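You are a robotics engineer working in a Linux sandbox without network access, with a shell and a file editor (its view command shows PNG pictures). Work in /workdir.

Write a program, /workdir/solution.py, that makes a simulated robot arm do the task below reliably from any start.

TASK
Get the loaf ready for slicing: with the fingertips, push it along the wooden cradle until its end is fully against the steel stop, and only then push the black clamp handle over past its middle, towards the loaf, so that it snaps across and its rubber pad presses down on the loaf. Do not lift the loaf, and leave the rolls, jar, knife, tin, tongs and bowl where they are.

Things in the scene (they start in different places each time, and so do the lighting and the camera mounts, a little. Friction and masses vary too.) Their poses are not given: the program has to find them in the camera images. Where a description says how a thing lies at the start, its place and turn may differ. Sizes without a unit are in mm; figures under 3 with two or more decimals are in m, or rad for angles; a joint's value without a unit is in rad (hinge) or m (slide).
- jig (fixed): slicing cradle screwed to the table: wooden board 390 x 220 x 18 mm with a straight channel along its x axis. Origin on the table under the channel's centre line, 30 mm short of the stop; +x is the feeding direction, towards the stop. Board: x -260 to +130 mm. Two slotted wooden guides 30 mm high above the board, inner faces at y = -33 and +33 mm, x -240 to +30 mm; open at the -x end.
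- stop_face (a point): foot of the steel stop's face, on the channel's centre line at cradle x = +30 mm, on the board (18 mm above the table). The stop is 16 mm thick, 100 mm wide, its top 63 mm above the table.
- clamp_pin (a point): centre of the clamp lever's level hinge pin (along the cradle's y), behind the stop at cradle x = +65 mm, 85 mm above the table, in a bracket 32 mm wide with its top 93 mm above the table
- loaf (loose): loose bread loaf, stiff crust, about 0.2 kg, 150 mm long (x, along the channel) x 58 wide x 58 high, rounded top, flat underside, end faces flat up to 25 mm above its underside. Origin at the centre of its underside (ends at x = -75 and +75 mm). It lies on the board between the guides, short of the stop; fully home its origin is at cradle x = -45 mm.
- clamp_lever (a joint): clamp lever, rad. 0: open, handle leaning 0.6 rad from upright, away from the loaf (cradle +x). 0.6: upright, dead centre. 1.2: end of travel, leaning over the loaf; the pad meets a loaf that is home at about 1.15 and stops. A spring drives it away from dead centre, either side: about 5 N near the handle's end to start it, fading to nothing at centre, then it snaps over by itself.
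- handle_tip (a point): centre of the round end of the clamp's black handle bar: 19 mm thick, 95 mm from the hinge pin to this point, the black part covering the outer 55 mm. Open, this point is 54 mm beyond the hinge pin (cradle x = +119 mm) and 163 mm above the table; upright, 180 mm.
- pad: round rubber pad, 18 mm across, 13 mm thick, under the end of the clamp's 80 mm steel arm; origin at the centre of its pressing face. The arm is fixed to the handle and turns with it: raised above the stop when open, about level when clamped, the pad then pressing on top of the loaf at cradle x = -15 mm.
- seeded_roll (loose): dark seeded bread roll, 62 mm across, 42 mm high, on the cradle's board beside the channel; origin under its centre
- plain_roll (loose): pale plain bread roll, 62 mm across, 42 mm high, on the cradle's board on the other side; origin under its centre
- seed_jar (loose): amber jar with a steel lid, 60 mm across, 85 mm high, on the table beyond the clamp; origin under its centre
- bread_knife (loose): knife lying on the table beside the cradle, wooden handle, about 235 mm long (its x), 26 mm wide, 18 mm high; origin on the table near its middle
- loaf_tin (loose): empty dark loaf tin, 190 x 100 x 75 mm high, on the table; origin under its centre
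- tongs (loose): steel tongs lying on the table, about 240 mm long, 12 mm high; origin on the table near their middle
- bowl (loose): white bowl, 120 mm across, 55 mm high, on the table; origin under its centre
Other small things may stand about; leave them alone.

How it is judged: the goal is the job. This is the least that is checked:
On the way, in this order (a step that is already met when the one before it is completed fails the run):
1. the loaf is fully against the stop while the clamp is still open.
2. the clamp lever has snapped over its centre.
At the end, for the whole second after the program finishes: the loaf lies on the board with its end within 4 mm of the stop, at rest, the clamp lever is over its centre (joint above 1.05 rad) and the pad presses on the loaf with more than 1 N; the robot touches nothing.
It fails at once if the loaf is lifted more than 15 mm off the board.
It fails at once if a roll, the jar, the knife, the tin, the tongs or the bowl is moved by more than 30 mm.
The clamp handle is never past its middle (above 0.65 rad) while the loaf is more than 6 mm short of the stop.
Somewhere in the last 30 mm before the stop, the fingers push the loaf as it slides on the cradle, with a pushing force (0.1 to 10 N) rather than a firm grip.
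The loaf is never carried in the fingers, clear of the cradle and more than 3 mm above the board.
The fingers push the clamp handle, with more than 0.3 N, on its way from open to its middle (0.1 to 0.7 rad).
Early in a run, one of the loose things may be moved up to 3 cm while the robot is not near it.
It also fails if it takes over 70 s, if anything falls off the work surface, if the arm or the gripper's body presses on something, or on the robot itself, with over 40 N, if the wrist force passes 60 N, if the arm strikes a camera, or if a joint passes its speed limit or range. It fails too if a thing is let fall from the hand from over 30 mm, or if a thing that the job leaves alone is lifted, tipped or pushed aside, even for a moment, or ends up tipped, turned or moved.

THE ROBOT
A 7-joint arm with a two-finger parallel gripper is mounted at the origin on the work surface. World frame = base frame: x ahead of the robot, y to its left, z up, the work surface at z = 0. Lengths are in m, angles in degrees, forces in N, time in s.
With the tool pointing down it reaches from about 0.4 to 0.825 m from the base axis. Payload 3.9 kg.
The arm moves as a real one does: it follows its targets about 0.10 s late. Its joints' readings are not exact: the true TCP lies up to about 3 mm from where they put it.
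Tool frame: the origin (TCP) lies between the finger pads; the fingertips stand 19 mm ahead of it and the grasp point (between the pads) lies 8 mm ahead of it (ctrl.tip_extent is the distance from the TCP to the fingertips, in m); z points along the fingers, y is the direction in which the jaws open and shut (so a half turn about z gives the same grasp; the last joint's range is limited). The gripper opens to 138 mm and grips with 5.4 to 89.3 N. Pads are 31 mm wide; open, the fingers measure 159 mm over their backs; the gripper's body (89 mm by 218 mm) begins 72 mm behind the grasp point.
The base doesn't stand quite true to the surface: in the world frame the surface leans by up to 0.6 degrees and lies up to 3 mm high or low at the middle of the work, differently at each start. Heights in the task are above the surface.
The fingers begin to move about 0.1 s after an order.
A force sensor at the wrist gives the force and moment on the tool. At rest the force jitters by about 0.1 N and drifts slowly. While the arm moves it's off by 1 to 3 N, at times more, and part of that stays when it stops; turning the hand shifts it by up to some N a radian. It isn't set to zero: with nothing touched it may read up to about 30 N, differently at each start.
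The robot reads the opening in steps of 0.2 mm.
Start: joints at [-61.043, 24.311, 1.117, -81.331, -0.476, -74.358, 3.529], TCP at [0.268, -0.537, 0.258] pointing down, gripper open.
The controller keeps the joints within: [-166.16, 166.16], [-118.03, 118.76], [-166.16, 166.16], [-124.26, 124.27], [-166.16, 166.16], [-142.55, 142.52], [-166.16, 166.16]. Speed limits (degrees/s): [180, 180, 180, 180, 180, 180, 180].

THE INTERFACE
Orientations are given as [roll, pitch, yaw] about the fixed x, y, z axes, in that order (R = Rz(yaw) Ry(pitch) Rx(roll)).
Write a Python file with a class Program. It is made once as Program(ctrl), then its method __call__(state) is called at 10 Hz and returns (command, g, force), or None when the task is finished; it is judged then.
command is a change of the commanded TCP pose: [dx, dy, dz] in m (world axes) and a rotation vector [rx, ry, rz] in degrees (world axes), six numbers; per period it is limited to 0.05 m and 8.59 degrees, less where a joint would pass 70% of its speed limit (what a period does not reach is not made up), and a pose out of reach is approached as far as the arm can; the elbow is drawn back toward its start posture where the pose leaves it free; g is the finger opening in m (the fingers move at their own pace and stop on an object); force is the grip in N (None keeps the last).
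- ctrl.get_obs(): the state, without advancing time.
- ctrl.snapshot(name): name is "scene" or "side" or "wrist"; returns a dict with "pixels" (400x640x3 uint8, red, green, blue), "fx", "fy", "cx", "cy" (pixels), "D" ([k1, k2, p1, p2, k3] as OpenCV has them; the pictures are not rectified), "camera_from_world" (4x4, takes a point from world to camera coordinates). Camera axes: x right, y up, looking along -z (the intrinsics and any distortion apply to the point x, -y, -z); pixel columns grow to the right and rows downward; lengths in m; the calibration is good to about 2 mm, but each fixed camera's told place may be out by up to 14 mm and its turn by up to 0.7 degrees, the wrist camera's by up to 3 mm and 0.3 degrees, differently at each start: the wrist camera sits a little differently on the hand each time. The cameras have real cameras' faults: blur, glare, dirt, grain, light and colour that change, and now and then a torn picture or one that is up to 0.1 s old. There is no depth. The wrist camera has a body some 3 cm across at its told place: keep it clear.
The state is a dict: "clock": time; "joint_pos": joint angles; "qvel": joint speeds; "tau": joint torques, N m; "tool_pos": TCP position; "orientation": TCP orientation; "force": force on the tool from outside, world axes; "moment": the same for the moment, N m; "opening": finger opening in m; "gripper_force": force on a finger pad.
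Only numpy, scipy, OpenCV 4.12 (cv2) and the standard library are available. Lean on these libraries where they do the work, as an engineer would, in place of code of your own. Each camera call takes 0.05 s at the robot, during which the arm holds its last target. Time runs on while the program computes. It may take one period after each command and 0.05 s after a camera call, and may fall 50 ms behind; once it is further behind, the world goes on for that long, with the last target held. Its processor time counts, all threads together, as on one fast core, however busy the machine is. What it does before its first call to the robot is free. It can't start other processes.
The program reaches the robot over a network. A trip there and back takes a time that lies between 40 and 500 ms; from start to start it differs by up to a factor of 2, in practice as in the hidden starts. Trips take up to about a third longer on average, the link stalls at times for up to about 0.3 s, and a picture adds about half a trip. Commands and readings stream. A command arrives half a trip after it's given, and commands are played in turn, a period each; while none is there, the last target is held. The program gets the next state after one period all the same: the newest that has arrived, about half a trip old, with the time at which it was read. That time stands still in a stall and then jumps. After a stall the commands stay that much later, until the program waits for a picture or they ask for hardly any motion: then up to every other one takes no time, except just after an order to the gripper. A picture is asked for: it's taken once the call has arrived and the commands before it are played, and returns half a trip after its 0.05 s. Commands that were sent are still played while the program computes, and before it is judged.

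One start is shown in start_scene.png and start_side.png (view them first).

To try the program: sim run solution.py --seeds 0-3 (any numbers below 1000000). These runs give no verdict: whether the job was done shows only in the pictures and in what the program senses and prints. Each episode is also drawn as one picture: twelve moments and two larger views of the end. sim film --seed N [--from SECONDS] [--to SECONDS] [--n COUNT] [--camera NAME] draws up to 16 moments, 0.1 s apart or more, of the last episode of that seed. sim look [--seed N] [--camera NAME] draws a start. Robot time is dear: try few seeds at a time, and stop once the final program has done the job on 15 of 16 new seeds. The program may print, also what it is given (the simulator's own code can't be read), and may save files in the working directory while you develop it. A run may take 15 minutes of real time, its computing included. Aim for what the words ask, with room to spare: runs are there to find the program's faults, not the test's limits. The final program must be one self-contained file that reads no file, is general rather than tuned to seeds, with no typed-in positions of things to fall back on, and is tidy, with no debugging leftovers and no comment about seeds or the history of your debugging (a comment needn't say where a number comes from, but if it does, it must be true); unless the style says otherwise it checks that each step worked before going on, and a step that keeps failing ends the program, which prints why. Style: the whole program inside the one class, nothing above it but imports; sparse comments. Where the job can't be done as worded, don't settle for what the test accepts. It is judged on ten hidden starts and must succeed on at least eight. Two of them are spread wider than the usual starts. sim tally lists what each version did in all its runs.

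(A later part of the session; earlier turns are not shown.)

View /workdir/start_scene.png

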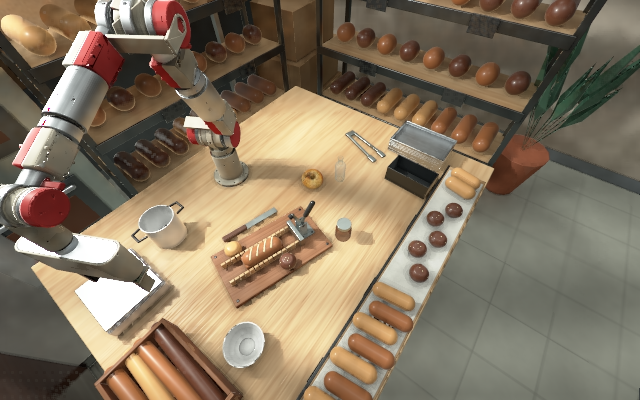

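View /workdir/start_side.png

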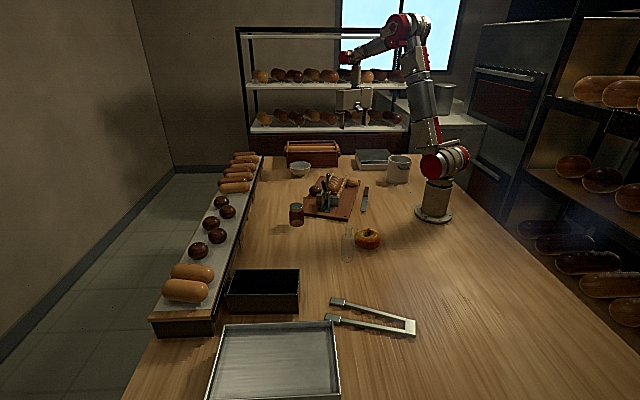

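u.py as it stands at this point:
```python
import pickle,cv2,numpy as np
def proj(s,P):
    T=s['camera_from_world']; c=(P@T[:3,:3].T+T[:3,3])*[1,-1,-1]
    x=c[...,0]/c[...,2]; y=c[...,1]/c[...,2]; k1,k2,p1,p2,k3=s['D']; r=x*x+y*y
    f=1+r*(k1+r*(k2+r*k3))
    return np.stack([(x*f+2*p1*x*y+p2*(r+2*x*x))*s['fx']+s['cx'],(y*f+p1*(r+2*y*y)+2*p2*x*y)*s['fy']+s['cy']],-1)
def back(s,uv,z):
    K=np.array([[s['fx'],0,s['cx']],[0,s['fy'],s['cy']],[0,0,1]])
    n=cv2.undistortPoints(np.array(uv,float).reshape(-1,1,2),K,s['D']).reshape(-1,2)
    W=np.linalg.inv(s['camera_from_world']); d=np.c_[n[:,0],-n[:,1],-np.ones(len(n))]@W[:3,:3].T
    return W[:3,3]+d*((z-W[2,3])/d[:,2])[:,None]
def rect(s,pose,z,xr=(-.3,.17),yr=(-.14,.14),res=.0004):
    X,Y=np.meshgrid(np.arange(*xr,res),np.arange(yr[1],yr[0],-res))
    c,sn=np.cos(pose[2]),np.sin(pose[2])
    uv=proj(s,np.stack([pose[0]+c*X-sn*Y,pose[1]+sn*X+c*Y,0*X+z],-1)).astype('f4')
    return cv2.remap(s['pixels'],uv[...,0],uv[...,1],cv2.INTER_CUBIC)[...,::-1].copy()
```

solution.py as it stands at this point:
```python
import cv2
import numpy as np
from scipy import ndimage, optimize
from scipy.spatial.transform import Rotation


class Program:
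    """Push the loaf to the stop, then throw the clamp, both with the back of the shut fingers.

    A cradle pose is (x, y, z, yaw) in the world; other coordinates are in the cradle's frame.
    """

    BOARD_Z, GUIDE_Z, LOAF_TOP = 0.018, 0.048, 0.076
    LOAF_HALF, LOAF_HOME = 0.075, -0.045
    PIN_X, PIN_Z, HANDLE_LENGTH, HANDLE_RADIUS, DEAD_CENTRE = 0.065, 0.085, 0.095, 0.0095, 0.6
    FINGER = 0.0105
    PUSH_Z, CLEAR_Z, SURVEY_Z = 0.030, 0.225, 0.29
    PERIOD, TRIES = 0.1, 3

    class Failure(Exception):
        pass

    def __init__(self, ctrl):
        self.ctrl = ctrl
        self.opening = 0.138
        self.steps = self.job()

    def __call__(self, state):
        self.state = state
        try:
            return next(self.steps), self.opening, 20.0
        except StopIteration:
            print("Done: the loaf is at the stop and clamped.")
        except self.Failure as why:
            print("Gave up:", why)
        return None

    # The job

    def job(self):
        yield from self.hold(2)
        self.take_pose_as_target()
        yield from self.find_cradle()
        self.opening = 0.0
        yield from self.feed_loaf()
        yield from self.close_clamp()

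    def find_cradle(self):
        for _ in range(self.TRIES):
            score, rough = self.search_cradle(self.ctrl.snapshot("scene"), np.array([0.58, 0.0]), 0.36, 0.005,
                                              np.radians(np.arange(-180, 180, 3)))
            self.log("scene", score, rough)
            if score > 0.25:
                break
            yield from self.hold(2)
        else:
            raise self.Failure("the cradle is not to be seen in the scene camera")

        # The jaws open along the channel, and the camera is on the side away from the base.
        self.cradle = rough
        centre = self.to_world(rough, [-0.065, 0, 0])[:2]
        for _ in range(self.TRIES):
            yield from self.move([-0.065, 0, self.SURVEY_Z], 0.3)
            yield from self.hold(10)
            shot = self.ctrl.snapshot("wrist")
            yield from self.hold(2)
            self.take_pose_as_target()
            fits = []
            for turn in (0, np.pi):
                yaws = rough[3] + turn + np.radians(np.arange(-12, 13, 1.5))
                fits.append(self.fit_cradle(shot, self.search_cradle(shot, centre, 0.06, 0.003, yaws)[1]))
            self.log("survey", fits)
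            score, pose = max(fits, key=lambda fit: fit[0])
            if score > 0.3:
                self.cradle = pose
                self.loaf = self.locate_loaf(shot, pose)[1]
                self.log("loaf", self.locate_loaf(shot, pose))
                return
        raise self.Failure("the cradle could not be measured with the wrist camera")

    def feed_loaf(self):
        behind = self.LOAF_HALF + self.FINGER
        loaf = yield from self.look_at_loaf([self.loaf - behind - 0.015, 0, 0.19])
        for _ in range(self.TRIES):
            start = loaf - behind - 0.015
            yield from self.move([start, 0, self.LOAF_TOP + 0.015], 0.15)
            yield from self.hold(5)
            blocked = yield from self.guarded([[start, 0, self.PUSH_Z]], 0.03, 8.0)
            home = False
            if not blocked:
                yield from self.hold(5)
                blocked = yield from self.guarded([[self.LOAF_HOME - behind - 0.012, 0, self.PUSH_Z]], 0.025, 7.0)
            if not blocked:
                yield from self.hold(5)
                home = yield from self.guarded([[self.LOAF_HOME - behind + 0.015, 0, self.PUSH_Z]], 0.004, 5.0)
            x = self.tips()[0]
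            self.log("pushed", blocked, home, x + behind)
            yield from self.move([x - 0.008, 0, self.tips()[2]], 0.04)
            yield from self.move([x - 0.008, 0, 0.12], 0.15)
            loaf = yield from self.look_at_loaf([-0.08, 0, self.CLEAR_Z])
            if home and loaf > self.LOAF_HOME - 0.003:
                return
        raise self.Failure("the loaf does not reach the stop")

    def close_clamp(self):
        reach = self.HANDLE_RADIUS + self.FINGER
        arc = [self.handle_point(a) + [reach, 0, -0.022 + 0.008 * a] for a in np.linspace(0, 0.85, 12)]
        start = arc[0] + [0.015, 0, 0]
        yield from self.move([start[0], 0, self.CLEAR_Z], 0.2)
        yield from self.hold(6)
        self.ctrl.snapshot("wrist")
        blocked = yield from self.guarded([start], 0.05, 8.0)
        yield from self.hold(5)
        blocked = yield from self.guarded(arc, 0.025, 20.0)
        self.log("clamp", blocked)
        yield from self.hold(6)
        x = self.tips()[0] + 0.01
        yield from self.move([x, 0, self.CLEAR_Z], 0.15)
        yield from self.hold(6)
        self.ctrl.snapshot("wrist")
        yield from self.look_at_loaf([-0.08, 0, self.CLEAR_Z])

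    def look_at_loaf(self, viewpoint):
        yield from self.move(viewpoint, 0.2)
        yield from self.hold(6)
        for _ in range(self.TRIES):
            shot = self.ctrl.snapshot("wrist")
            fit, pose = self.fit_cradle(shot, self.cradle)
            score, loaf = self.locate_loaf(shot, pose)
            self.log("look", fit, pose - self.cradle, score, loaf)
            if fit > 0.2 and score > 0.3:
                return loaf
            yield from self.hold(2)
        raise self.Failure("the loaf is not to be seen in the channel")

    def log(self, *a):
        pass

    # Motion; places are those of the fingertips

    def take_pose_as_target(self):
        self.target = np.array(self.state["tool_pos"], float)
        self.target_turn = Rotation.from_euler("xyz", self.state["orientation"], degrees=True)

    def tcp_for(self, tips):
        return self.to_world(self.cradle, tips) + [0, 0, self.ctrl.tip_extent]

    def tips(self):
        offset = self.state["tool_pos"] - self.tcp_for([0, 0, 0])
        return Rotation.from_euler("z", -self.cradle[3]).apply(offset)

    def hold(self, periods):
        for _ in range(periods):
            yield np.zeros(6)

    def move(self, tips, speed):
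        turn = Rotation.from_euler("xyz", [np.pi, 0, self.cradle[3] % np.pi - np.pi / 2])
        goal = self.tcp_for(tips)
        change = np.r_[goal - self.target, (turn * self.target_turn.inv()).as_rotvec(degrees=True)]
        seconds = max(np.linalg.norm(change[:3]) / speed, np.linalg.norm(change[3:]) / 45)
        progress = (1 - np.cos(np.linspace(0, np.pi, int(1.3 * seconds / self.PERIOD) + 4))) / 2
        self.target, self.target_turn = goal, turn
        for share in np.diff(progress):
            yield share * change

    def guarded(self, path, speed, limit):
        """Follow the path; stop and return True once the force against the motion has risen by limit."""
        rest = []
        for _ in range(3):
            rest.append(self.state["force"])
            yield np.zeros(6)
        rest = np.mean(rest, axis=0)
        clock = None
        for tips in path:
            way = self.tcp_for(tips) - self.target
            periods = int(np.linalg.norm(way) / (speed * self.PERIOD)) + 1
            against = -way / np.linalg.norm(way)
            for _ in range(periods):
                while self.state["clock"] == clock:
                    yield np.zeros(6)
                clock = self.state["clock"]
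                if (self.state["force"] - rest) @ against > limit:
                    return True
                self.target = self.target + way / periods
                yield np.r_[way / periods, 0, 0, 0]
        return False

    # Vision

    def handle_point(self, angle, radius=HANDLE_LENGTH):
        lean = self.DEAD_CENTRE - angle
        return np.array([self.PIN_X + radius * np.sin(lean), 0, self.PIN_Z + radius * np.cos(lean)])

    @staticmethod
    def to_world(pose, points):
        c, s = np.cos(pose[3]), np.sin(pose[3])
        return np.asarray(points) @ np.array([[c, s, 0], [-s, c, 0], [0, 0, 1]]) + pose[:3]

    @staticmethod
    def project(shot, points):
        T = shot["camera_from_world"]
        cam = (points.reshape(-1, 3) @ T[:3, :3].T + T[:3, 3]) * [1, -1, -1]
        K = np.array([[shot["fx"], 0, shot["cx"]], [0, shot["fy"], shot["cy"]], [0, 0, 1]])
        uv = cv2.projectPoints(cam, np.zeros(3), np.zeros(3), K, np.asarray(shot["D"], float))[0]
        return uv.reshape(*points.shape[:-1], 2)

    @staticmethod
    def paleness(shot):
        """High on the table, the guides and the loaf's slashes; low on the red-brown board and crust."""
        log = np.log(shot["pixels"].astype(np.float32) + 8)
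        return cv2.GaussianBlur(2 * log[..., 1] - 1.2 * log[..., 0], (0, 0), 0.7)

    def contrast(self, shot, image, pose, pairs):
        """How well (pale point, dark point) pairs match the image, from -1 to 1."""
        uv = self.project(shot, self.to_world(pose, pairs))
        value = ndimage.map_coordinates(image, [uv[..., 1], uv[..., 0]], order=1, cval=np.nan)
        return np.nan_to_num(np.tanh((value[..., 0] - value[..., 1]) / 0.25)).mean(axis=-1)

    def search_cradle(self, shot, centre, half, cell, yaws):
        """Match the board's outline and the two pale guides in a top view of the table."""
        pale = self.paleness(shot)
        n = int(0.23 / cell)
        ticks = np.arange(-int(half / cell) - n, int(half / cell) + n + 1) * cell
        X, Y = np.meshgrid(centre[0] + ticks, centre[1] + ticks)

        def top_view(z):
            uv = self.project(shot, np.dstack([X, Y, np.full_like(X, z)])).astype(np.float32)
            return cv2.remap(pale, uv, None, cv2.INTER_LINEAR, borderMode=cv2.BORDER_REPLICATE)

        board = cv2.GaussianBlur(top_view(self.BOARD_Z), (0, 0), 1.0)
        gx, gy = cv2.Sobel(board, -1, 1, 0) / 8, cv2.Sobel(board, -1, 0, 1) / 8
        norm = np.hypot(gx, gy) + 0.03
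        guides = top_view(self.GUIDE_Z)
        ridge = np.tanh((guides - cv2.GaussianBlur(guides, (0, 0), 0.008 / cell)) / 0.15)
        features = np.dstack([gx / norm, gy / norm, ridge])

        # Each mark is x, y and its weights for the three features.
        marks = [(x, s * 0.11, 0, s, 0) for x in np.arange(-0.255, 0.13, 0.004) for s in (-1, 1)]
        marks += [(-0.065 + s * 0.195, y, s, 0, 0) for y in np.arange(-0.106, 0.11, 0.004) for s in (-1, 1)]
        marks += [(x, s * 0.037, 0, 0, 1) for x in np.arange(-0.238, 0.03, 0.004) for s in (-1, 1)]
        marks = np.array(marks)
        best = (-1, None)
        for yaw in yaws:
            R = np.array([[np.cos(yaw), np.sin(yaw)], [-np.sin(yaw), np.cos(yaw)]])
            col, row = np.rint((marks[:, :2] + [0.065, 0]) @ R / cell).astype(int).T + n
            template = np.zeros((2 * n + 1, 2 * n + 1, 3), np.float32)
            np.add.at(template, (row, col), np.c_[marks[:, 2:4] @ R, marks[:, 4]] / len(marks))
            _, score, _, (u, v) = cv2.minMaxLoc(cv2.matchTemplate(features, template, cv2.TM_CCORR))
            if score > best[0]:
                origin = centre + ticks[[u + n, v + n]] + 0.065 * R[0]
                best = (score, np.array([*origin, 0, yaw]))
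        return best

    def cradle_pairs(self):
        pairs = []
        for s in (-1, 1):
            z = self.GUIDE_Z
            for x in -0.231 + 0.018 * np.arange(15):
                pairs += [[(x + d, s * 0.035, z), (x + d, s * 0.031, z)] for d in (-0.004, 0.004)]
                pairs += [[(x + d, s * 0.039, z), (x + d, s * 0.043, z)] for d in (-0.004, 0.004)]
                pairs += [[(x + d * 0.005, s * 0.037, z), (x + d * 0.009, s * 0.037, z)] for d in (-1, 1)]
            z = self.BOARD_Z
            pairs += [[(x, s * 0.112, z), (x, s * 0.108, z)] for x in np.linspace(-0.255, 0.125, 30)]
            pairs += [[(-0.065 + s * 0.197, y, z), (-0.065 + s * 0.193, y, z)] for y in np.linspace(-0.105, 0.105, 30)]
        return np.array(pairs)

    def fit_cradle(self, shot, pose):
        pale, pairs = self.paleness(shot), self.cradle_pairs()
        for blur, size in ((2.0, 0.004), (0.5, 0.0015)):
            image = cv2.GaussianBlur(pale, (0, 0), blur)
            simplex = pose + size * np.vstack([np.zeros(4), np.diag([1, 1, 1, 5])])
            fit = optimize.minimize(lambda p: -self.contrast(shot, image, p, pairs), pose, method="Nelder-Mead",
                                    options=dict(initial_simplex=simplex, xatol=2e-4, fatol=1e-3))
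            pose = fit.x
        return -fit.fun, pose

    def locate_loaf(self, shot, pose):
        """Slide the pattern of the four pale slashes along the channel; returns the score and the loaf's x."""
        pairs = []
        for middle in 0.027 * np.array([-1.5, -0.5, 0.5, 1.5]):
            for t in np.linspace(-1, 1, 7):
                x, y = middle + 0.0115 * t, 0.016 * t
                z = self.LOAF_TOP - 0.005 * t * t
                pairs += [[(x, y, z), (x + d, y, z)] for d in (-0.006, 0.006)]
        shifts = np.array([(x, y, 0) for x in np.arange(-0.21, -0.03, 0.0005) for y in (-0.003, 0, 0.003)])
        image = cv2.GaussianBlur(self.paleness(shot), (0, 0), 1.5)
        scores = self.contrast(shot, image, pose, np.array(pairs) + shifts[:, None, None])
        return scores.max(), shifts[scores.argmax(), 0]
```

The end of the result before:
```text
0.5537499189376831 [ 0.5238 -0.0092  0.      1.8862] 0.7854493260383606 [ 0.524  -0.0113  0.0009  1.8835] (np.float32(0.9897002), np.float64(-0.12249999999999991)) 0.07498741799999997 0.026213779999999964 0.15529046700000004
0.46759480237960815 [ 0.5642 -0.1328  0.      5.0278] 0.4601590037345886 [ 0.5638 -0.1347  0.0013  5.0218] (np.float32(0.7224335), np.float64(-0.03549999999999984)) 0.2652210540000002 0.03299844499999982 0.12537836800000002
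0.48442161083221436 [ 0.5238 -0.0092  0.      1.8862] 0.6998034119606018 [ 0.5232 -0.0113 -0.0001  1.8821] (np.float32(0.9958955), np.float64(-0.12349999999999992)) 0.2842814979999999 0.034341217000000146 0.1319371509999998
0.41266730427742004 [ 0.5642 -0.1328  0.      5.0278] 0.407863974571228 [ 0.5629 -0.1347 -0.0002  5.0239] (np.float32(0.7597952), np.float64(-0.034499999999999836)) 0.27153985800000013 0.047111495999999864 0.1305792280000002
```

```bash
cd /workdir; sed -i 's/^        self.ctrl = ctrl$/        cv2.setNumThreads(1)\n        self.ctrl = ctrl/' solution.py; cat solution.py tail.py > dev.py; sim run dev.py --seeds 1
```

```text
seed 1: ran (39.41 s, 1.06 s of it while the program computed)
  peaks (forces smoothed over 0.04 s; joint_speed as a share of its limit): {'wrist_N': 9.33, 'joint_speed': 0.14}
  printed:
    0.1 scene 0.6657 [ 0.5299 -0.0232  0.      1.885 ]
    5.4 survey [(0.8235368728637695, array([ 0.5223, -0.0128, -0.0004,  1.8823])), (0.5266493558883667, array([ 0.5621, -0.1367, -0.0006,  5.0228]))]
    5.4 loaf (0.9959489, -0.12249999999999991)
    7.6 look 0.6461 [-0.0009 -0.0014 -0.0006  0.0033] 0.995971 -0.1205
    20.0 pushed False True -0.048
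    23.2 look 0.8539 [-0.0003 -0.0004 -0.      0.0011] 0.995417 -0.0445
    33.5 clamp False
    37.6 look 0.8537 [-0.     -0.0005 -0.0002  0.0015] 0.9467196 -0.0445
    Done: the loaf is at the stop and clamped.
    d/r_2_4223.pkl
seed 1 drawn, picture: /workdir/pics/film_3_1.png
1 run
```

View /workdir/pics/film_3_1.png

```bash
cd /workdir; cat > show.py <<'E'
import sys; from u import *
np.set_printoptions(precision=1,suppress=True,linewidth=200)
r=pickle.load(open(sys.argv[1],'rb')); c=r['cradle']; co,s=np.cos(c[3]),np.sin(c[3]); R=np.array([[co,s,0],[-s,co,0],[0,0,1]])
a,b,k=float(sys.argv[2]),float(sys.argv[3]),int(sys.argv[4])
for w in [w for w in r['rows'] if a<=w['clock']<=b][::k]:
    f=lambda p:(R@(p-c[:3]-[0,0,.019]))*1000
    print('%.2f'%w['clock'],f(w['target']),f(w['tool_pos']),R@w['force'],w['orientation'],round(w['opening']*1000,1))
ims=[x['pixels'][...,::-1] for x in r['shots']]
if len(ims)%2: ims.append(ims[0]*0)
cv2.imwrite('m.png',np.vstack([np.hstack(ims[i:i+2]) for i in range(0,len(ims),2)]))
E
python3 show.py d/r_2_*.pkl 8 35 2
```

View /workdir/m.png

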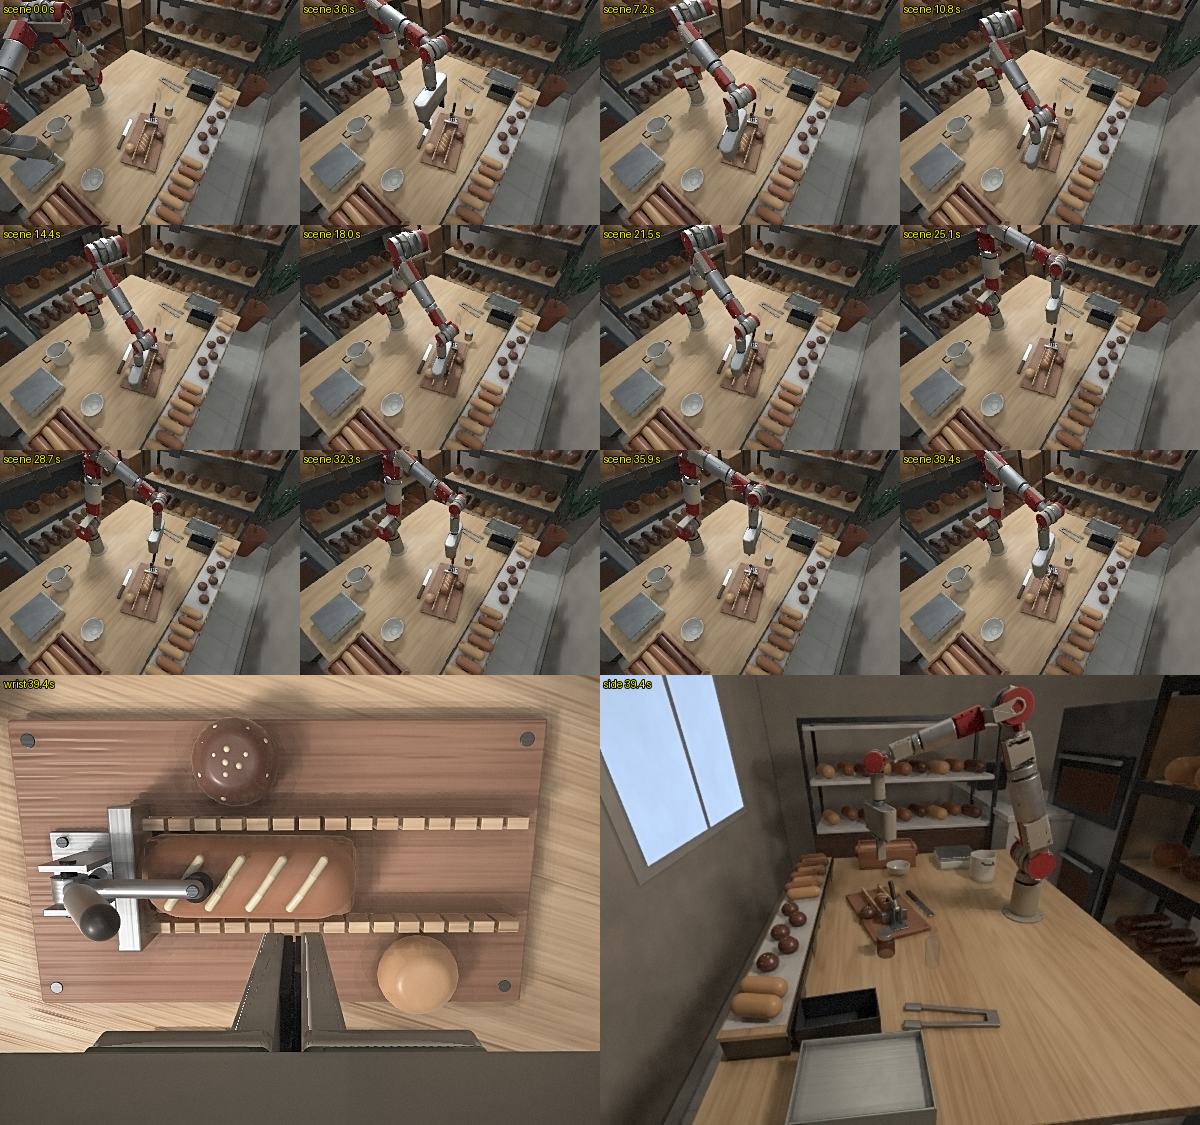

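```text
8.02 [-221.   -0.   91.] [-224.1    0.6  190. ] [-1.8 -1.5 -3.8] [180.   -0.   17.7] 0.5
8.22 [-221.   -0.   91.] [-224.2    0.8  189.8] [-1.8 -1.6 -4. ] [180.    0.   17.7] 0.5
8.43 [-221.   -0.   91.] [-225.8   -2.1  182.3] [-2.  -1.6 -3. ] [179.7  -0.3  17.7] 0.5
8.62 [-221.   -0.   91.] [-223.3   -0.6  158.6] [-1.1 -1.7 -4. ] [180.   -0.1  17.8] 0.5
8.82 [-221.   -0.   91.] [-222.    -0.2  131.4] [-2.2 -1.3 -4.2] [-180.     0.    17.8] 0.5
9.03 [-221.   -0.   91.] [-221.3    0.1  105.8] [-2.1 -1.1 -4.8] [-180.     0.    17.8] 0.5
9.22 [-221.   -0.   91.] [-221.1    0.2   92.6] [-1.6 -1.8 -4.5] [-180.     0.    17.8] 0.5
9.43 [-221.   -0.   91.] [-221.3   -0.    91.2] [-1.5 -1.4 -4.1] [180.   -0.   17.8] 0.5
9.62 [-221.   -0.   91.] [-221.1    0.2   91. ] [-1.6 -1.5 -3.9] [180.   -0.   17.8] 0.5
9.82 [-221.    -0.    88.1] [-221.     0.4   90.8] [-1.6 -1.5 -3.9] [-180.     0.    17.8] 0.5
10.03 [-221.    -0.    82.3] [-220.8    0.6   90.5] [-1.6 -1.3 -4.1] [-180.     0.    17.8] 0.5
10.22 [-221.    -0.    76.5] [-221.7   -0.5   87.9] [-1.9 -1.6 -4. ] [180.   -0.1  17.8] 0.5
10.43 [-221.    -0.    70.7] [-221.8   -0.8   81.9] [-1.7 -1.4 -3.8] [179.9  -0.1  17.8] 0.5
10.62 [-221.    -0.    64.9] [-221.4   -0.3   75.8] [-2.  -1.9 -4.5] [180.   -0.1  17.8] 0.5
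10.82 [-221.   -0.   59.] [-221.3   -0.1   70.2] [-1.3 -1.4 -4. ] [180.   -0.   17.8] 0.5
11.02 [-221.    -0.    53.2] [-221.2   -0.    64.4] [-1.7 -1.4 -4. ] [180.   -0.   17.8] 0.5
11.22 [-221.    -0.    47.4] [-221.2    0.    58.6] [-1.6 -1.4 -4. ] [180.   -0.   17.8] 0.5
11.41 [-221.    -0.    41.6] [-221.2    0.    53.2] [-1.8 -1.7 -4.4] [180.   -0.   17.8] 0.5
11.62 [-221.    -0.    35.8] [-221.2    0.1   46.9] [-1.9 -1.3 -4.1] [180.   -0.   17.8] 0.5
11.82 [-221.   -0.   30.] [-221.2    0.    41.1] [-1.7 -1.5 -4. ] [180.   -0.   17.8] 0.5
12.03 [-221.   -0.   30.] [-221.2    0.    35.3] [-2.1 -1.8 -4. ] [180.   -0.   17.8] 0.5
12.22 [-221.   -0.   30.] [-221.     0.3   30.1] [-1.4 -1.3 -4.3] [-180.     0.    17.8] 0.5
12.43 [-221.   -0.   30.] [-221.1    0.2   29.9] [-1.7 -1.3 -3.9] [180.   -0.   17.8] 0.5
12.62 [-221.   -0.   30.] [-221.1    0.2   30. ] [-1.6 -1.4 -3.7] [180.   -0.   17.8] 0.5
12.82 [-216.1   -0.    30. ] [-221.     0.3   30. ] [-1.5 -1.3 -3.8] [180.   -0.   17.8] 0.5
13.02 [-211.2   -0.    30. ] [-220.9    0.4   29.9] [-1.7 -1.2 -4. ] [-180.     0.    17.8] 0.5
13.22 [-206.3   -0.    30. ] [-217.5    2.2   27.4] [-2.2 -1.5 -3.7] [-179.9    0.2   17.7] 0.5
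13.43 [-201.4   -0.    30. ] [-210.8    1.    26.1] [-2.4 -1.7 -4.9] [-179.8    0.2   17.8] 0.5
13.62 [-196.5   -0.    30. ] [-206.1    0.4   28.6] [-2.3 -1.6 -4.6] [-180.     0.1   17.8] 0.5
13.82 [-191.6   -0.    30. ] [-201.3    0.1   29.7] [-2.7 -1.7 -5. ] [180.    0.   17.8] 0.5
14.03 [-186.7   -0.    30. ] [-196.2    0.    30. ] [-2.4 -1.4 -4.8] [180.   -0.   17.8] 0.5
14.22 [-181.8   -0.    30. ] [-191.4    0.    30.1] [-2.2 -1.4 -4.2] [180.   -0.   17.8] 0.5
14.43 [-176.8   -0.    30. ] [-186.5    0.1   30.1] [-2.3 -1.5 -4.7] [180.   -0.   17.8] 0.5
14.62 [-171.9   -0.    30. ] [-181.6    0.    30.1] [-2.1 -1.7 -4.5] [180.   -0.   17.8] 0.5
14.82 [-167.   -0.   30.] [-176.7    0.    30.1] [-2.5 -1.5 -4.3] [180.   -0.   17.8] 0.5
15.02 [-162.1   -0.    30. ] [-172.     0.1   30.1] [-2.8 -1.3 -4.3] [180.   -0.   17.8] 0.5
15.22 [-157.2   -0.    30. ] [-166.9    0.1   30.1] [-2.4 -1.4 -4.6] [180.   -0.   17.8] 0.5
15.43 [-152.3   -0.    30. ] [-162.     0.    30.1] [-2.7 -1.5 -3.8] [180.   -0.   17.8] 0.5
15.62 [-147.4   -0.    30. ] [-157.1    0.1   30.1] [-2.4 -1.2 -4.3] [180.   -0.   17.8] 0.5
15.82 [-142.5   -0.    30. ] [-152.1    0.    30.1] [-2.3 -1.4 -4.3] [180.   -0.   17.8] 0.5
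16.02 [-142.5   -0.    30. ] [-147.3    0.    30.1] [-2.4 -1.2 -3.7] [180.   -0.   17.8] 0.5
16.23 [-142.5   -0.    30. ] [-142.6   -0.1   30.1] [-1.9 -1.1 -3.6] [-180.    -0.    17.9] 0.5
16.43 [-142.5   -0.    30. ] [-142.3   -0.1   30. ] [-2.  -1.6 -4.1] [-180.    -0.    17.8] 0.5
16.62 [-142.5   -0.    30. ] [-142.5    0.1   30. ] [-1.7 -1.5 -4. ] [-180.    -0.    17.8] 0.5
16.82 [-141.7   -0.    30. ] [-142.6    0.2   30.1] [-1.8 -1.2 -4.1] [180.   -0.   17.8] 0.5
17.02 [-140.9   -0.    30. ] [-142.6    0.3   30.1] [-1.8 -1.2 -4. ] [180.   -0.   17.8] 0.5
17.23 [-140.1   -0.    30. ] [-142.3   -0.1   30.2] [-1.7 -1.3 -4.4] [180.   -0.   17.8] 0.5
17.43 [-139.3   -0.    30. ] [-141.6    0.    29.9] [-2.7 -1.4 -3.4] [180.   -0.   17.9] 0.5
17.62 [-138.5   -0.    30. ] [-140.2    0.2   29.8] [-2.2 -1.4 -4.1] [-180.     0.    17.8] 0.5
17.82 [-137.7   -0.    30. ] [-139.3    0.2   29.8] [-2.  -1.5 -4.6] [-180.     0.    17.8] 0.5
18.01 [-136.9   -0.    30. ] [-138.6    0.1   29.9] [-2.1 -1.4 -4.6] [-180.    -0.    17.8] 0.5
18.23 [-136.1   -0.    30. ] [-137.8    0.1   30. ] [-2.3 -1.3 -4.5] [180.   -0.   17.8] 0.5
18.42 [-135.4   -0.    30. ] [-137.1    0.1   30. ] [-2.3 -1.3 -4.5] [180.   -0.   17.8] 0.5
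18.62 [-134.6   -0.    30. ] [-136.3    0.1   30. ] [-2.4 -1.3 -4.7] [180.   -0.   17.8] 0.5
18.82 [-133.8   -0.    30. ] [-135.5    0.1   30. ] [-2.4 -1.5 -4.6] [180.   -0.   17.8] 0.5
19.02 [-133.   -0.   30.] [-134.7    0.1   30. ] [-2.5 -1.4 -4.6] [180.   -0.   17.8] 0.5
19.22 [-132.2   -0.    30. ] [-133.9    0.1   30. ] [-2.6 -1.4 -4.5] [180.   -0.   17.8] 0.5
19.43 [-131.4   -0.    30. ] [-133.5    0.    30. ] [-3.3 -1.8 -5.1] [180.   -0.   17.8] 0.5
19.62 [-130.6   -0.    30. ] [-133.4    0.1   30.2] [-4.7 -1.9 -5.2] [179.9  -0.   17.8] 0.5
19.82 [-129.8   -0.    30. ] [-133.5    0.4   30.4] [-5.5 -2.2 -5.2] [179.8   0.   17.9] 0.5
20.02 [-141.5    0.    30.6] [-133.5    0.4   30.6] [-6.9 -2.4 -5.3] [179.7  -0.   17.8] 0.5
20.23 [-141.5    0.    30.6] [-133.5    1.1   30.7] [-6.7 -2.7 -5.1] [179.7   0.   17.7] 0.5
20.42 [-141.5    0.    30.6] [-133.6    1.3   30.8] [-6.6 -2.5 -5.3] [179.6   0.   17.7] 0.5
20.62 [-141.5    0.   120. ] [-133.9    2.3   30.7] [-5.  -1.4 -5.6] [180.    0.1  17.9] 0.5
20.82 [-141.5    0.   120. ] [-136.8    0.9   32.4] [-1.7 -1.5 -3.9] [-179.7   -0.1   17.7] 0.5
21.02 [-141.5    0.   120. ] [-141.2    1.1   33.4] [-1.7 -1.7 -4. ] [-179.9    0.    17.6] 0.5
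21.22 [-141.5    0.   120. ] [-140.9    1.6   46.1] [-1.7 -0.8 -5. ] [-179.7    0.3   17.8] 0.5
21.43 [-141.5    0.   120. ] [-142.     0.4   76.4] [-2.  -1.5 -3.9] [-180.     0.1   17.8] 0.5
21.62 [-80.   0. 225.] [-141.8   -0.   102.2] [-1.9 -0.9 -3.8] [180.   -0.   17.8] 0.5
21.82 [-80.   0. 225.] [-141.3   -0.4  118.1] [-1.7 -1.6 -2.9] [180.   -0.1  17.9] 0.5
22.02 [-80.   0. 225.] [-140.1    1.3  123.5] [-2.7 -1.  -5.2] [-180.     0.1   17.7] 0.5
22.22 [-80.   0. 225.] [-129.2    1.   143. ] [-2.4 -2.  -4.3] [-180.     0.    17.7] 0.5
22.42 [-80.   0. 225.] [-110.2   -0.   174.4] [-2.4 -1.5 -4.4] [180.   -0.1  17.8] 0.5
22.62 [-80.   0. 225.] [-90.9  -0.6 206. ] [-1.8 -1.  -3.1] [180.   -0.1  17.9] 0.5
22.82 [-80.   0. 225.] [-76.7  -2.3 223.1] [-0.4 -2.2 -3.1] [-180.    -0.1   18.4] 0.5
23.02 [-80.   0. 225.] [-79.2   0.  224.9] [-1.6 -1.2 -4.1] [-180.     0.1   17.9] 0.5
23.22 [153.6   0.  225. ] [-79.8   0.3 224.9] [-1.7 -1.6 -3.9] [-180.     0.    17.9] 0.5
23.76 [153.6   0.  225. ] [-80.7   0.4 225.4] [-1.6 -1.5 -4.1] [180.    0.   17.8] 0.5
23.95 [153.6   0.  225. ] [-80.3  -0.3 225.8] [-1.4 -1.7 -4.7] [179.9  -0.1  17.6] 0.5
24.16 [153.6   0.  225. ] [-64.4  -1.7 226.9] [-1.4 -1.2 -3.8] [179.8  -0.3  17.6] 0.5
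24.36 [153.6   0.  225. ] [-35.4  -0.4 225.8] [-2.7 -1.4 -4.5] [180.   -0.2  17.6] 0.5
24.56 [153.6   0.  225. ] [  1.5  -0.6 225.8] [-1.6 -0.8 -4.2] [-180.    -0.2   17.7] 0.5
24.76 [153.6   0.  225. ] [ 41.8  -0.6 225.9] [-1.5 -2.8 -5.2] [-179.9   -0.2   17.7] 0.5
24.95 [153.6   0.  225. ] [ 80.4  -0.7 226. ] [-1.5 -1.7 -4.7] [-179.9   -0.2   17.8] 0.5
25.15 [153.6   0.  225. ] [119.8  -1.1 226.1] [ 1.1 -2.3 -4. ] [-179.9   -0.2   18.4] 0.5
25.36 [153.6   0.  225. ] [143.4  -0.4 225.7] [-1.  -1.5 -4.4] [-179.9   -0.1   18.2] 0.5
25.56 [153.6   0.  225. ] [153.4  -0.1 225.2] [-1.5 -1.6 -4.4] [-180.   -0.   18.] 0.5
25.76 [153.6   0.  225. ] [154.8   0.  225.3] [-1.7 -1.5 -4.1] [180.  -0.  18.] 0.5
25.96 [153.6   0.  225. ] [152.9   0.7 225.5] [-1.8 -1.6 -4.1] [179.9  -0.   17.8] 0.5
26.47 [153.6   0.  225. ] [153.4   1.5 224.7] [-1.7 -1.6 -4.2] [180.    0.1  17.8] 0.5
26.68 [153.6   0.  215.2] [153.4   1.3 224.4] [-1.9 -1.5 -4. ] [180.    0.1  17.8] 0.5
26.88 [153.6   0.  205.3] [153.4   0.2 224. ] [-1.6 -1.  -3.5] [180.    0.   17.8] 0.5
27.07 [153.6   0.  195.5] [153.6  -4.6 217. ] [-1.5 -3.3 -4.4] [-180.    -0.6   17.8] 0.5
27.27 [153.6   0.  185.7] [153.5  -0.3 204.9] [-1.7 -1.6 -4. ] [180.    0.   17.8] 0.5
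27.47 [153.6   0.  175.8] [153.5  -0.1 195. ] [-1.8 -1.2 -4.4] [180.    0.   17.8] 0.5
27.66 [153.6   0.  166. ] [153.4   0.  185.4] [-2.  -1.4 -4.2] [180.   -0.   17.8] 0.5
27.88 [153.6   0.  156.2] [153.5   0.  174.6] [-1.7 -1.3 -4.3] [180.   -0.   17.8] 0.5
28.07 [153.6   0.  146.3] [153.5   0.  165.2] [-1.9 -1.7 -4. ] [180.   -0.   17.8] 0.5
28.27 [153.6   0.  141.4] [153.5   0.  154.9] [-2.3 -1.2 -4. ] [180.   -0.   17.8] 0.5
28.47 [153.6   0.  141.4] [153.5   0.  145.5] [-2.  -1.8 -3.7] [180.   -0.   17.8] 0.5
28.68 [153.6   0.  141.4] [153.4   0.  141.4] [-1.8 -1.6 -4.1] [180.   -0.   17.8] 0.5
28.87 [153.6   0.  141.4] [153.4   0.3 141.3] [-1.8 -1.4 -4.1] [180.   -0.   17.8] 0.5
29.07 [151.1  -0.  141.4] [153.4   0.5 141.1] [-1.7 -1.5 -4.1] [180.    0.   17.8] 0.5
29.27 [146.1   0.  141.4] [153.4   0.8 140.9] [-1.6 -1.5 -4.1] [180.    0.   17.8] 0.5
29.48 [141.1   0.  141.4] [152.3   1.1 140.6] [-1.3 -1.4 -4.1] [180.    0.1  17.9] 0.5
29.68 [137.1   0.  142.5] [147.1   1.7 140.2] [-1.7 -1.8 -4.2] [180.    0.1  17.9] 0.5
29.88 [134.    0.  144.8] [141.6   1.6 140.6] [-1.6 -1.5 -3.8] [180.    0.2  17.9] 0.5
30.07 [130.8  -0.  146.9] [138.2   0.8 141.5] [-0.1 -1.4 -5.1] [-179.9    0.1   17.9] 0.5
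30.27 [127.6  -0.  149. ] [135.7   0.7 143.3] [ 2.  -1.2 -3.8] [-179.9    0.2   17.9] 0.5
30.48 [124.2  -0.  150.8] [133.1   0.7 145. ] [ 4.5  0.  -0.1] [-179.9    0.3   17.9] 0.5
30.68 [120.9  -0.  152.6] [130.6   0.6 146.7] [5.3 0.8 1.2] [-179.8    0.4   18. ] 0.5
30.88 [117.5   0.  154.2] [127.2   0.6 148.8] [5.1 1.3 2.3] [-179.8    0.4   17.8] 0.5
31.07 [114.    0.  155.7] [123.8   0.6 150.7] [5.  1.4 3.2] [-179.8    0.4   17.8] 0.5
31.27 [110.5   0.  157.1] [119.7   0.2 152.5] [3.6 0.1 2.1] [-179.9    0.3   17.8] 0.5
31.48 [106.9   0.  158.3] [115.   -0.2 153.9] [ 2.2 -1.   0.1] [-180.     0.2   17.8] 0.5
31.67 [102.7   0.  159.6] [110.3  -0.2 155.9] [ 0.4 -1.8 -2.7] [180.    0.1  17.7] 0.5
31.87 [ 97.9   0.  160.8] [106.2  -0.2 157.5] [-0.4 -1.6 -3.8] [179.9  -0.   17.7] 0.5
32.06 [ 93.    0.  161.7] [102.4  -0.1 158.9] [-0.9 -1.7 -4.9] [179.9  -0.   17.8] 0.5
32.27 [ 88.2   0.  162.4] [ 97.8   0.  160.6] [-1.  -1.3 -4.4] [180.   -0.   17.8] 0.5
32.47 [ 83.3  -0.  162.9] [ 93.1   0.  161.8] [-1.2 -1.4 -4.3] [180.   -0.   17.8] 0.5
32.67 [ 78.4  -0.  163.1] [ 88.1   0.  163.1] [-1.5 -1.3 -4.1] [180.   -0.1  17.8] 0.5
32.88 [ 73.5  -0.  163. ] [ 83.2  -0.1 164.2] [-1.6 -1.4 -3.5] [180.   -0.2  17.8] 0.5
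33.08 [ 68.7   0.  162.8] [ 78.5  -0.1 165.1] [-1.8 -1.  -3.9] [180.   -0.2  17.8] 0.5
33.27 [ 63.9   0.  162.2] [ 73.7  -0.  164.2] [-1.9 -1.5 -3.7] [180.   -0.1  17.8] 0.5
33.46 [ 61.5   0.  161.8] [ 69.3   0.  163.1] [-1.6 -1.5 -4. ] [180.   -0.   17.8] 0.5
33.67 [ 61.5   0.  161.8] [ 64.1   0.2 162.2] [-1.4 -1.7 -3.8] [180.    0.   17.8] 0.5
33.88 [ 61.5   0.  161.8] [ 60.2   0.7 161.8] [-1.8 -1.3 -3.8] [180.    0.   17.7] 0.5
34.08 [ 69.7   0.  225. ] [ 59.7   0.8 161.8] [-1.8 -1.4 -4. ] [180.    0.   17.6] 0.5
34.27 [ 69.7   0.  225. ] [ 59.6   0.8 161.9] [-1.8 -1.4 -4. ] [180.    0.   17.6] 0.5
34.48 [ 69.7   0.  225. ] [ 60.2   0.5 162.4] [-1.9 -1.6 -4.5] [-180.     0.1   17.6] 0.5
34.67 [ 69.7   0.  225. ] [ 62.8   0.1 177.2] [-2.2 -1.2 -4.3] [-179.9    0.2   17.7] 0.5
34.87 [ 69.7   0.  225. ] [ 66.3  -0.3 201.8] [-2.3 -1.3 -4.5] [-180.     0.    17.8] 0.5
```

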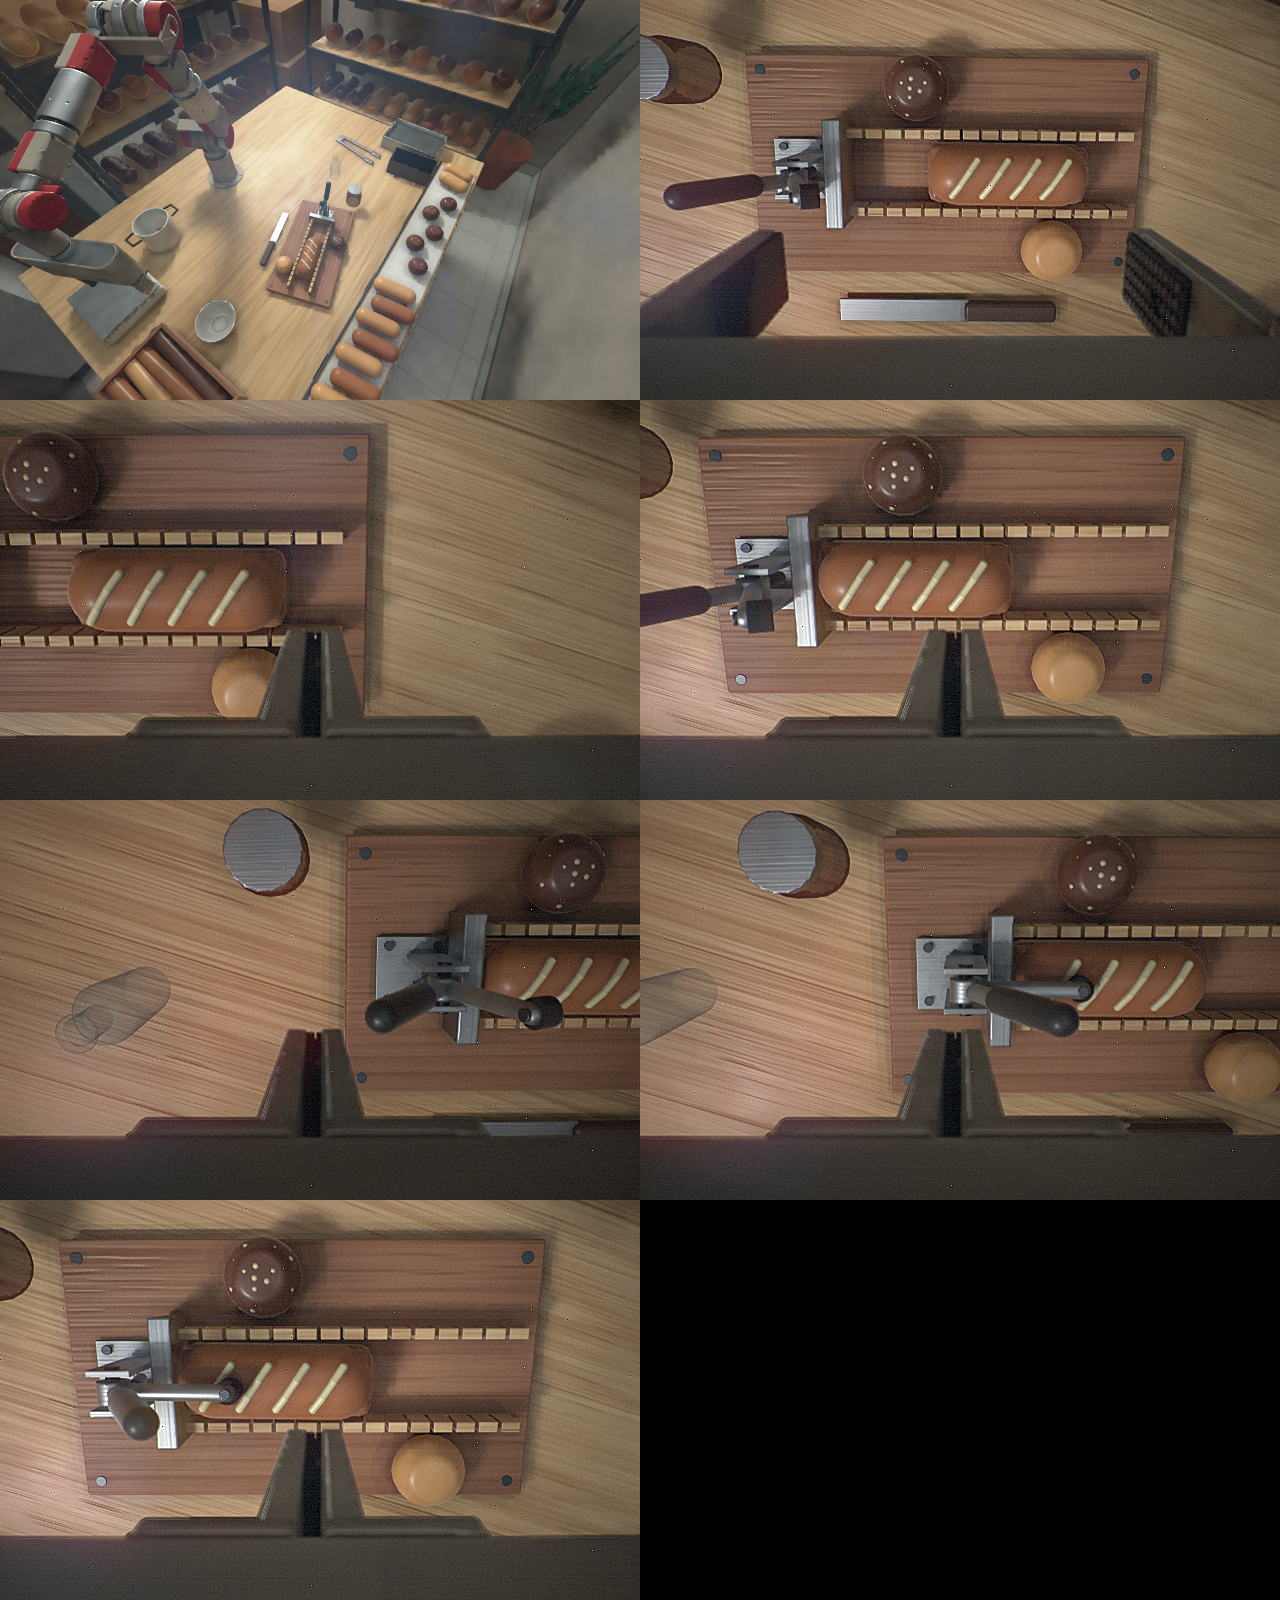

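```bash
cd /workdir; python3 - <<'E'
s=open('solution.py').read()
a=s.index('    def feed_loaf'); b=s.index('    def log(')
s=s[:a]+'''    def feed_loaf(self):
        behind = self.LOAF_HALF + self.FINGER
        home = self.LOAF_HOME - behind
        loaf, _ = yield from self.look([self.loaf - behind - 0.015, 0, 0.19])
        for _ in range(self.TRIES):
            start = loaf - behind - 0.015
            yield from self.move([start, 0, self.tips()[2]], 0.2)
            yield from self.move([start, 0, self.LOAF_TOP + 0.015], 0.15)
            felt_stop = False
            if not (yield from self.guarded([[start, 0, self.PUSH_Z]], 0.03, 7.0)):
                felt_stop = ((yield from self.guarded([[home - 0.012, 0, self.PUSH_Z]], 0.025, 7.0))
                             or (yield from self.guarded([[home + 0.018, 0, self.PUSH_Z]], 0.0035, 4.0)))
            x, _, z = self.tips()
            self.log("pushed", felt_stop, x + behind)
            yield from self.move([x - 0.008, 0, z], 0.04)
            yield from self.move([x - 0.008, 0, 0.16], 0.15)
            loaf, _ = yield from self.look(self.CHECK_VIEW)
            if felt_stop and loaf > self.LOAF_HOME - 0.0025:
                return
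        raise self.Failure("the loaf does not reach the stop")

    def close_clamp(self):
        # The fingers rise along the handle's arc, so that it need not slide on them.
        reach = self.HANDLE_RADIUS + self.FINGER
        arc = [self.handle_point(a) + [reach, 0, -0.023 + 0.014 * a] for a in np.linspace(0, 0.85, 12)]
        start = arc[0] + [0.015, 0, -0.003]
        for _ in range(self.TRIES):
            yield from self.move([start[0], 0, self.CLEAR_Z], 0.2)
            if not (yield from self.guarded([start], 0.05, 7.0)):
                yield from self.guarded(arc, 0.025, 20.0)
            yield from self.hold(6)
            yield from self.move([self.tips()[0] + 0.01, 0, self.CLEAR_Z], 0.15)
            loaf, lever = yield from self.look(self.CHECK_VIEW)
            if loaf < self.LOAF_HOME - 0.004:
                raise self.Failure("the loaf has slipped back from the stop")
            if lever > 1.0:
                return
        raise self.Failure("the clamp does not snap over")

    def look(self, viewpoint):
        """Returns the loaf's x and the lever's angle, measured against the cradle in the same picture."""
        yield from self.move(viewpoint, 0.2)
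        yield from self.hold(6)
        for _ in range(self.TRIES):
            shot = self.ctrl.snapshot("wrist")
            fit, pose = self.fit_cradle(shot, self.cradle)
            score, loaf = self.locate_loaf(shot, pose)
            self.log("look", fit, pose - self.cradle, score, loaf, self.lever_angle(shot, pose))
            if fit > 0.2 and score > 0.3:
                return loaf, self.lever_angle(shot, pose)
            yield from self.hold(2)
        raise self.Failure("the loaf is not to be seen in the channel")

'''+s[b:]
s=s.replace("0.030, 0.225, 0.29\n","0.032, 0.225, 0.29\n    CHECK_VIEW = (0.0, 0.0, CLEAR_Z)\n")
s=s.replace('''        rest = []
        for _ in range(3):
            rest.append(self.state["force"])
            yield np.zeros(6)
        rest = np.mean(rest, axis=0)
        clock = None
''','''        yield from self.hold(5)
        rest = []
        for _ in range(3):
            yield np.zeros(6)
            rest.append(self.state["force"])
        rest = np.mean(rest, axis=0)
        clock, over = None, 0
''').replace('''                if (self.state["force"] - rest) @ against > limit:
''','''                over = over + 1 if (self.state["force"] - rest) @ against > limit else 0
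                if over == 2:
''')
s+='''
    def lever_angle(self, shot, pose):
        """The angle at which the handle's outline is best seen, dark against whatever lies below it."""
        return max(np.arange(-0.1, 1.3, 0.02), key=lambda a: self.lever_score(shot, pose, a))

    def lever_score(self, shot, pose, angle):
        red = cv2.GaussianBlur(np.log(shot["pixels"][..., 0].astype(np.float32) + 8), (0, 0), 1.0)
        camera = np.linalg.inv(shot["camera_from_world"])[:3, 3]
        camera = Rotation.from_euler("z", -pose[3]).apply(camera - pose[:3])
        bar = np.array([self.handle_point(angle, r) for r in np.linspace(0.05, self.HANDLE_LENGTH, 8)])
        sight = (bar[-1] - camera) / np.linalg.norm(bar[-1] - camera)
        side = np.cross(sight, bar[-1] - bar[0])
        side /= np.linalg.norm(side)
        ahead = np.cross(side, sight)
        rim = [(point, s * side) for point in bar for s in (-1, 1)]
        rim += [(bar[-1], np.cos(t) * ahead + np.sin(t) * side) for t in np.linspace(-1.2, 1.2, 7)]
        return self.contrast(shot, red, pose, np.array([[p + 0.012 * out, p + 0.007 * out] for p, out in rim]))
'''
open('solution.py','w').write(s)
E
cat solution.py tail.py > dev.py; sim run dev.py --seeds 9,16,24,32 || true
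```

```text
seed 9: ran (41.93 s, 1.27 s of it while the program computed)
  peaks (forces smoothed over 0.04 s; joint_speed as a share of its limit): {'wrist_N': 8.89, 'joint_speed': 0.16}
  printed:
    0.1 scene 0.3306 [ 0.5515 -0.0136  0.     -1.7802]
    5.7 survey [(0.3632689416408539, array([ 0.5413, -0.0112,  0.0021, -1.7687])), (0.6457841992378235, array([0.5667, 0.1164, 0.0018, 1.3751]))]
    5.7 loaf (0.9882625, -0.11799999999999991)
    8.0 look 0.5246 [-0.0016 -0.0009 -0.0013  0.0038] 0.98267794 -0.1175 -0.1
    23.3 pushed True -0.0441
    27.3 look 0.6674 [-0.0005  0.0008 -0.0017  0.0018] 0.9943847 -0.0435 0.0
    40.0 look 0.6272 [-0.0003  0.0007 -0.0013  0.0003] 0.90844095 -0.0445 1.1
    Done: the loaf is at the stop and clamped.
    d/r_5_5147.pkl
seed 16: ran (50.18 s, 1.39 s of it while the program computed)
  peaks (forces smoothed over 0.04 s; joint_speed as a share of its limit): {'wrist_N': 17.11, 'joint_speed': 0.16}
  printed:
    0.1 scene 0.4372 [0.4418 0.0646 0.     1.4661]
    5.1 survey [(0.7145947217941284, array([0.434 , 0.0743, 0.0066, 1.461 ])), (0.5386021733283997, array([ 0.4188, -0.0627,  0.0053,  4.5982]))]
    5.1 loaf (0.99219036, -0.12349999999999992)
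    7.3 look 0.6147 [-0.0011 -0.0021 -0.0024  0.0026] 0.99678785 -0.1215 -0.1
    17.3 pushed True -0.0643
    21.5 look 0.6904 [-0.0007 -0.0012 -0.0019  0.0011] 0.99528205 -0.061 0.24
    30.6 pushed True -0.0644
    34.8 look 0.6876 [-0.0007 -0.0012 -0.0015 -0.0005] 0.995132 -0.061 0.24
    44.0 pushed True -0.0644
    48.2 look 0.6788 [-0.0006 -0.0012 -0.0015 -0.0007] 0.99549866 -0.061 0.24
    Gave up: the loaf does not reach the stop
    d/r_6_5152.pkl
seed 24: ran (38.08 s, 1.35 s of it while the program computed)
  peaks (forces smoothed over 0.04 s; joint_speed as a share of its limit): {'wrist_N': 8.15, 'joint_speed': 0.17}
  printed:
    0.1 scene 0.6279 [0.43   0.075  0.     1.5708]
    5.1 survey [(0.831344485282898, array([0.4336, 0.0845, 0.0013, 1.5768])), (0.5316553711891174, array([ 0.4346, -0.0451,  0.0017,  4.7175]))]
    5.1 loaf (0.99266577, -0.1094999999999999)
    7.3 look 0.6679 [-0.0006 -0.0025 -0.0006 -0.0034] 0.99549633 -0.1065 -0.1
    19.6 pushed True -0.0499
    23.7 look 0.7529 [-0.0005 -0.0011 -0.0051 -0.0047] 0.99485207 -0.045 0.12
    36.2 look 0.7581 [-0.0005 -0.0009 -0.0047 -0.0038] 0.91854084 -0.0455 1.08
    Done: the loaf is at the stop and clamped.
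    d/r_3_5150.pkl
seed 32: ran (38.1 s, 1.27 s of it while the program computed)
  peaks (forces smoothed over 0.04 s; joint_speed as a share of its limit): {'wrist_N': 7.25, 'joint_speed': 0.18}
  printed:
    0.1 scene 0.4671 [0.4402 0.0792 0.     1.4137]
    5.1 survey [(0.8217214941978455, array([0.4517, 0.0916, 0.0049, 1.4399])), (0.6357052326202393, array([ 0.4325, -0.0446, -0.0014,  4.5782]))]
    5.1 loaf (0.9966844, -0.1009999999999999)
    7.2 look 0.6624 [-0.0005 -0.0021 -0.0024 -0.0004] 0.99432266 -0.0995 -0.1
    19.8 pushed True -0.0474
    23.8 look 0.7979 [-0.0007  0.001  -0.0025  0.0011] 0.99788696 -0.045 0.02
    36.3 look 0.7824 [-0.0008  0.0007 -0.0025  0.001 ] 0.923926 -0.046 1.12
    Done: the loaf is at the stop and clamped.
    d/r_4_5151.pkl
seed 9 drawn, picture: /workdir/pics/film_7_9.png
seed 16 drawn, picture: /workdir/pics/film_7_16.png
seed 24 drawn, picture: /workdir/pics/film_7_24.png
seed 32 drawn, picture: /workdir/pics/film_7_32.png
4 run
```

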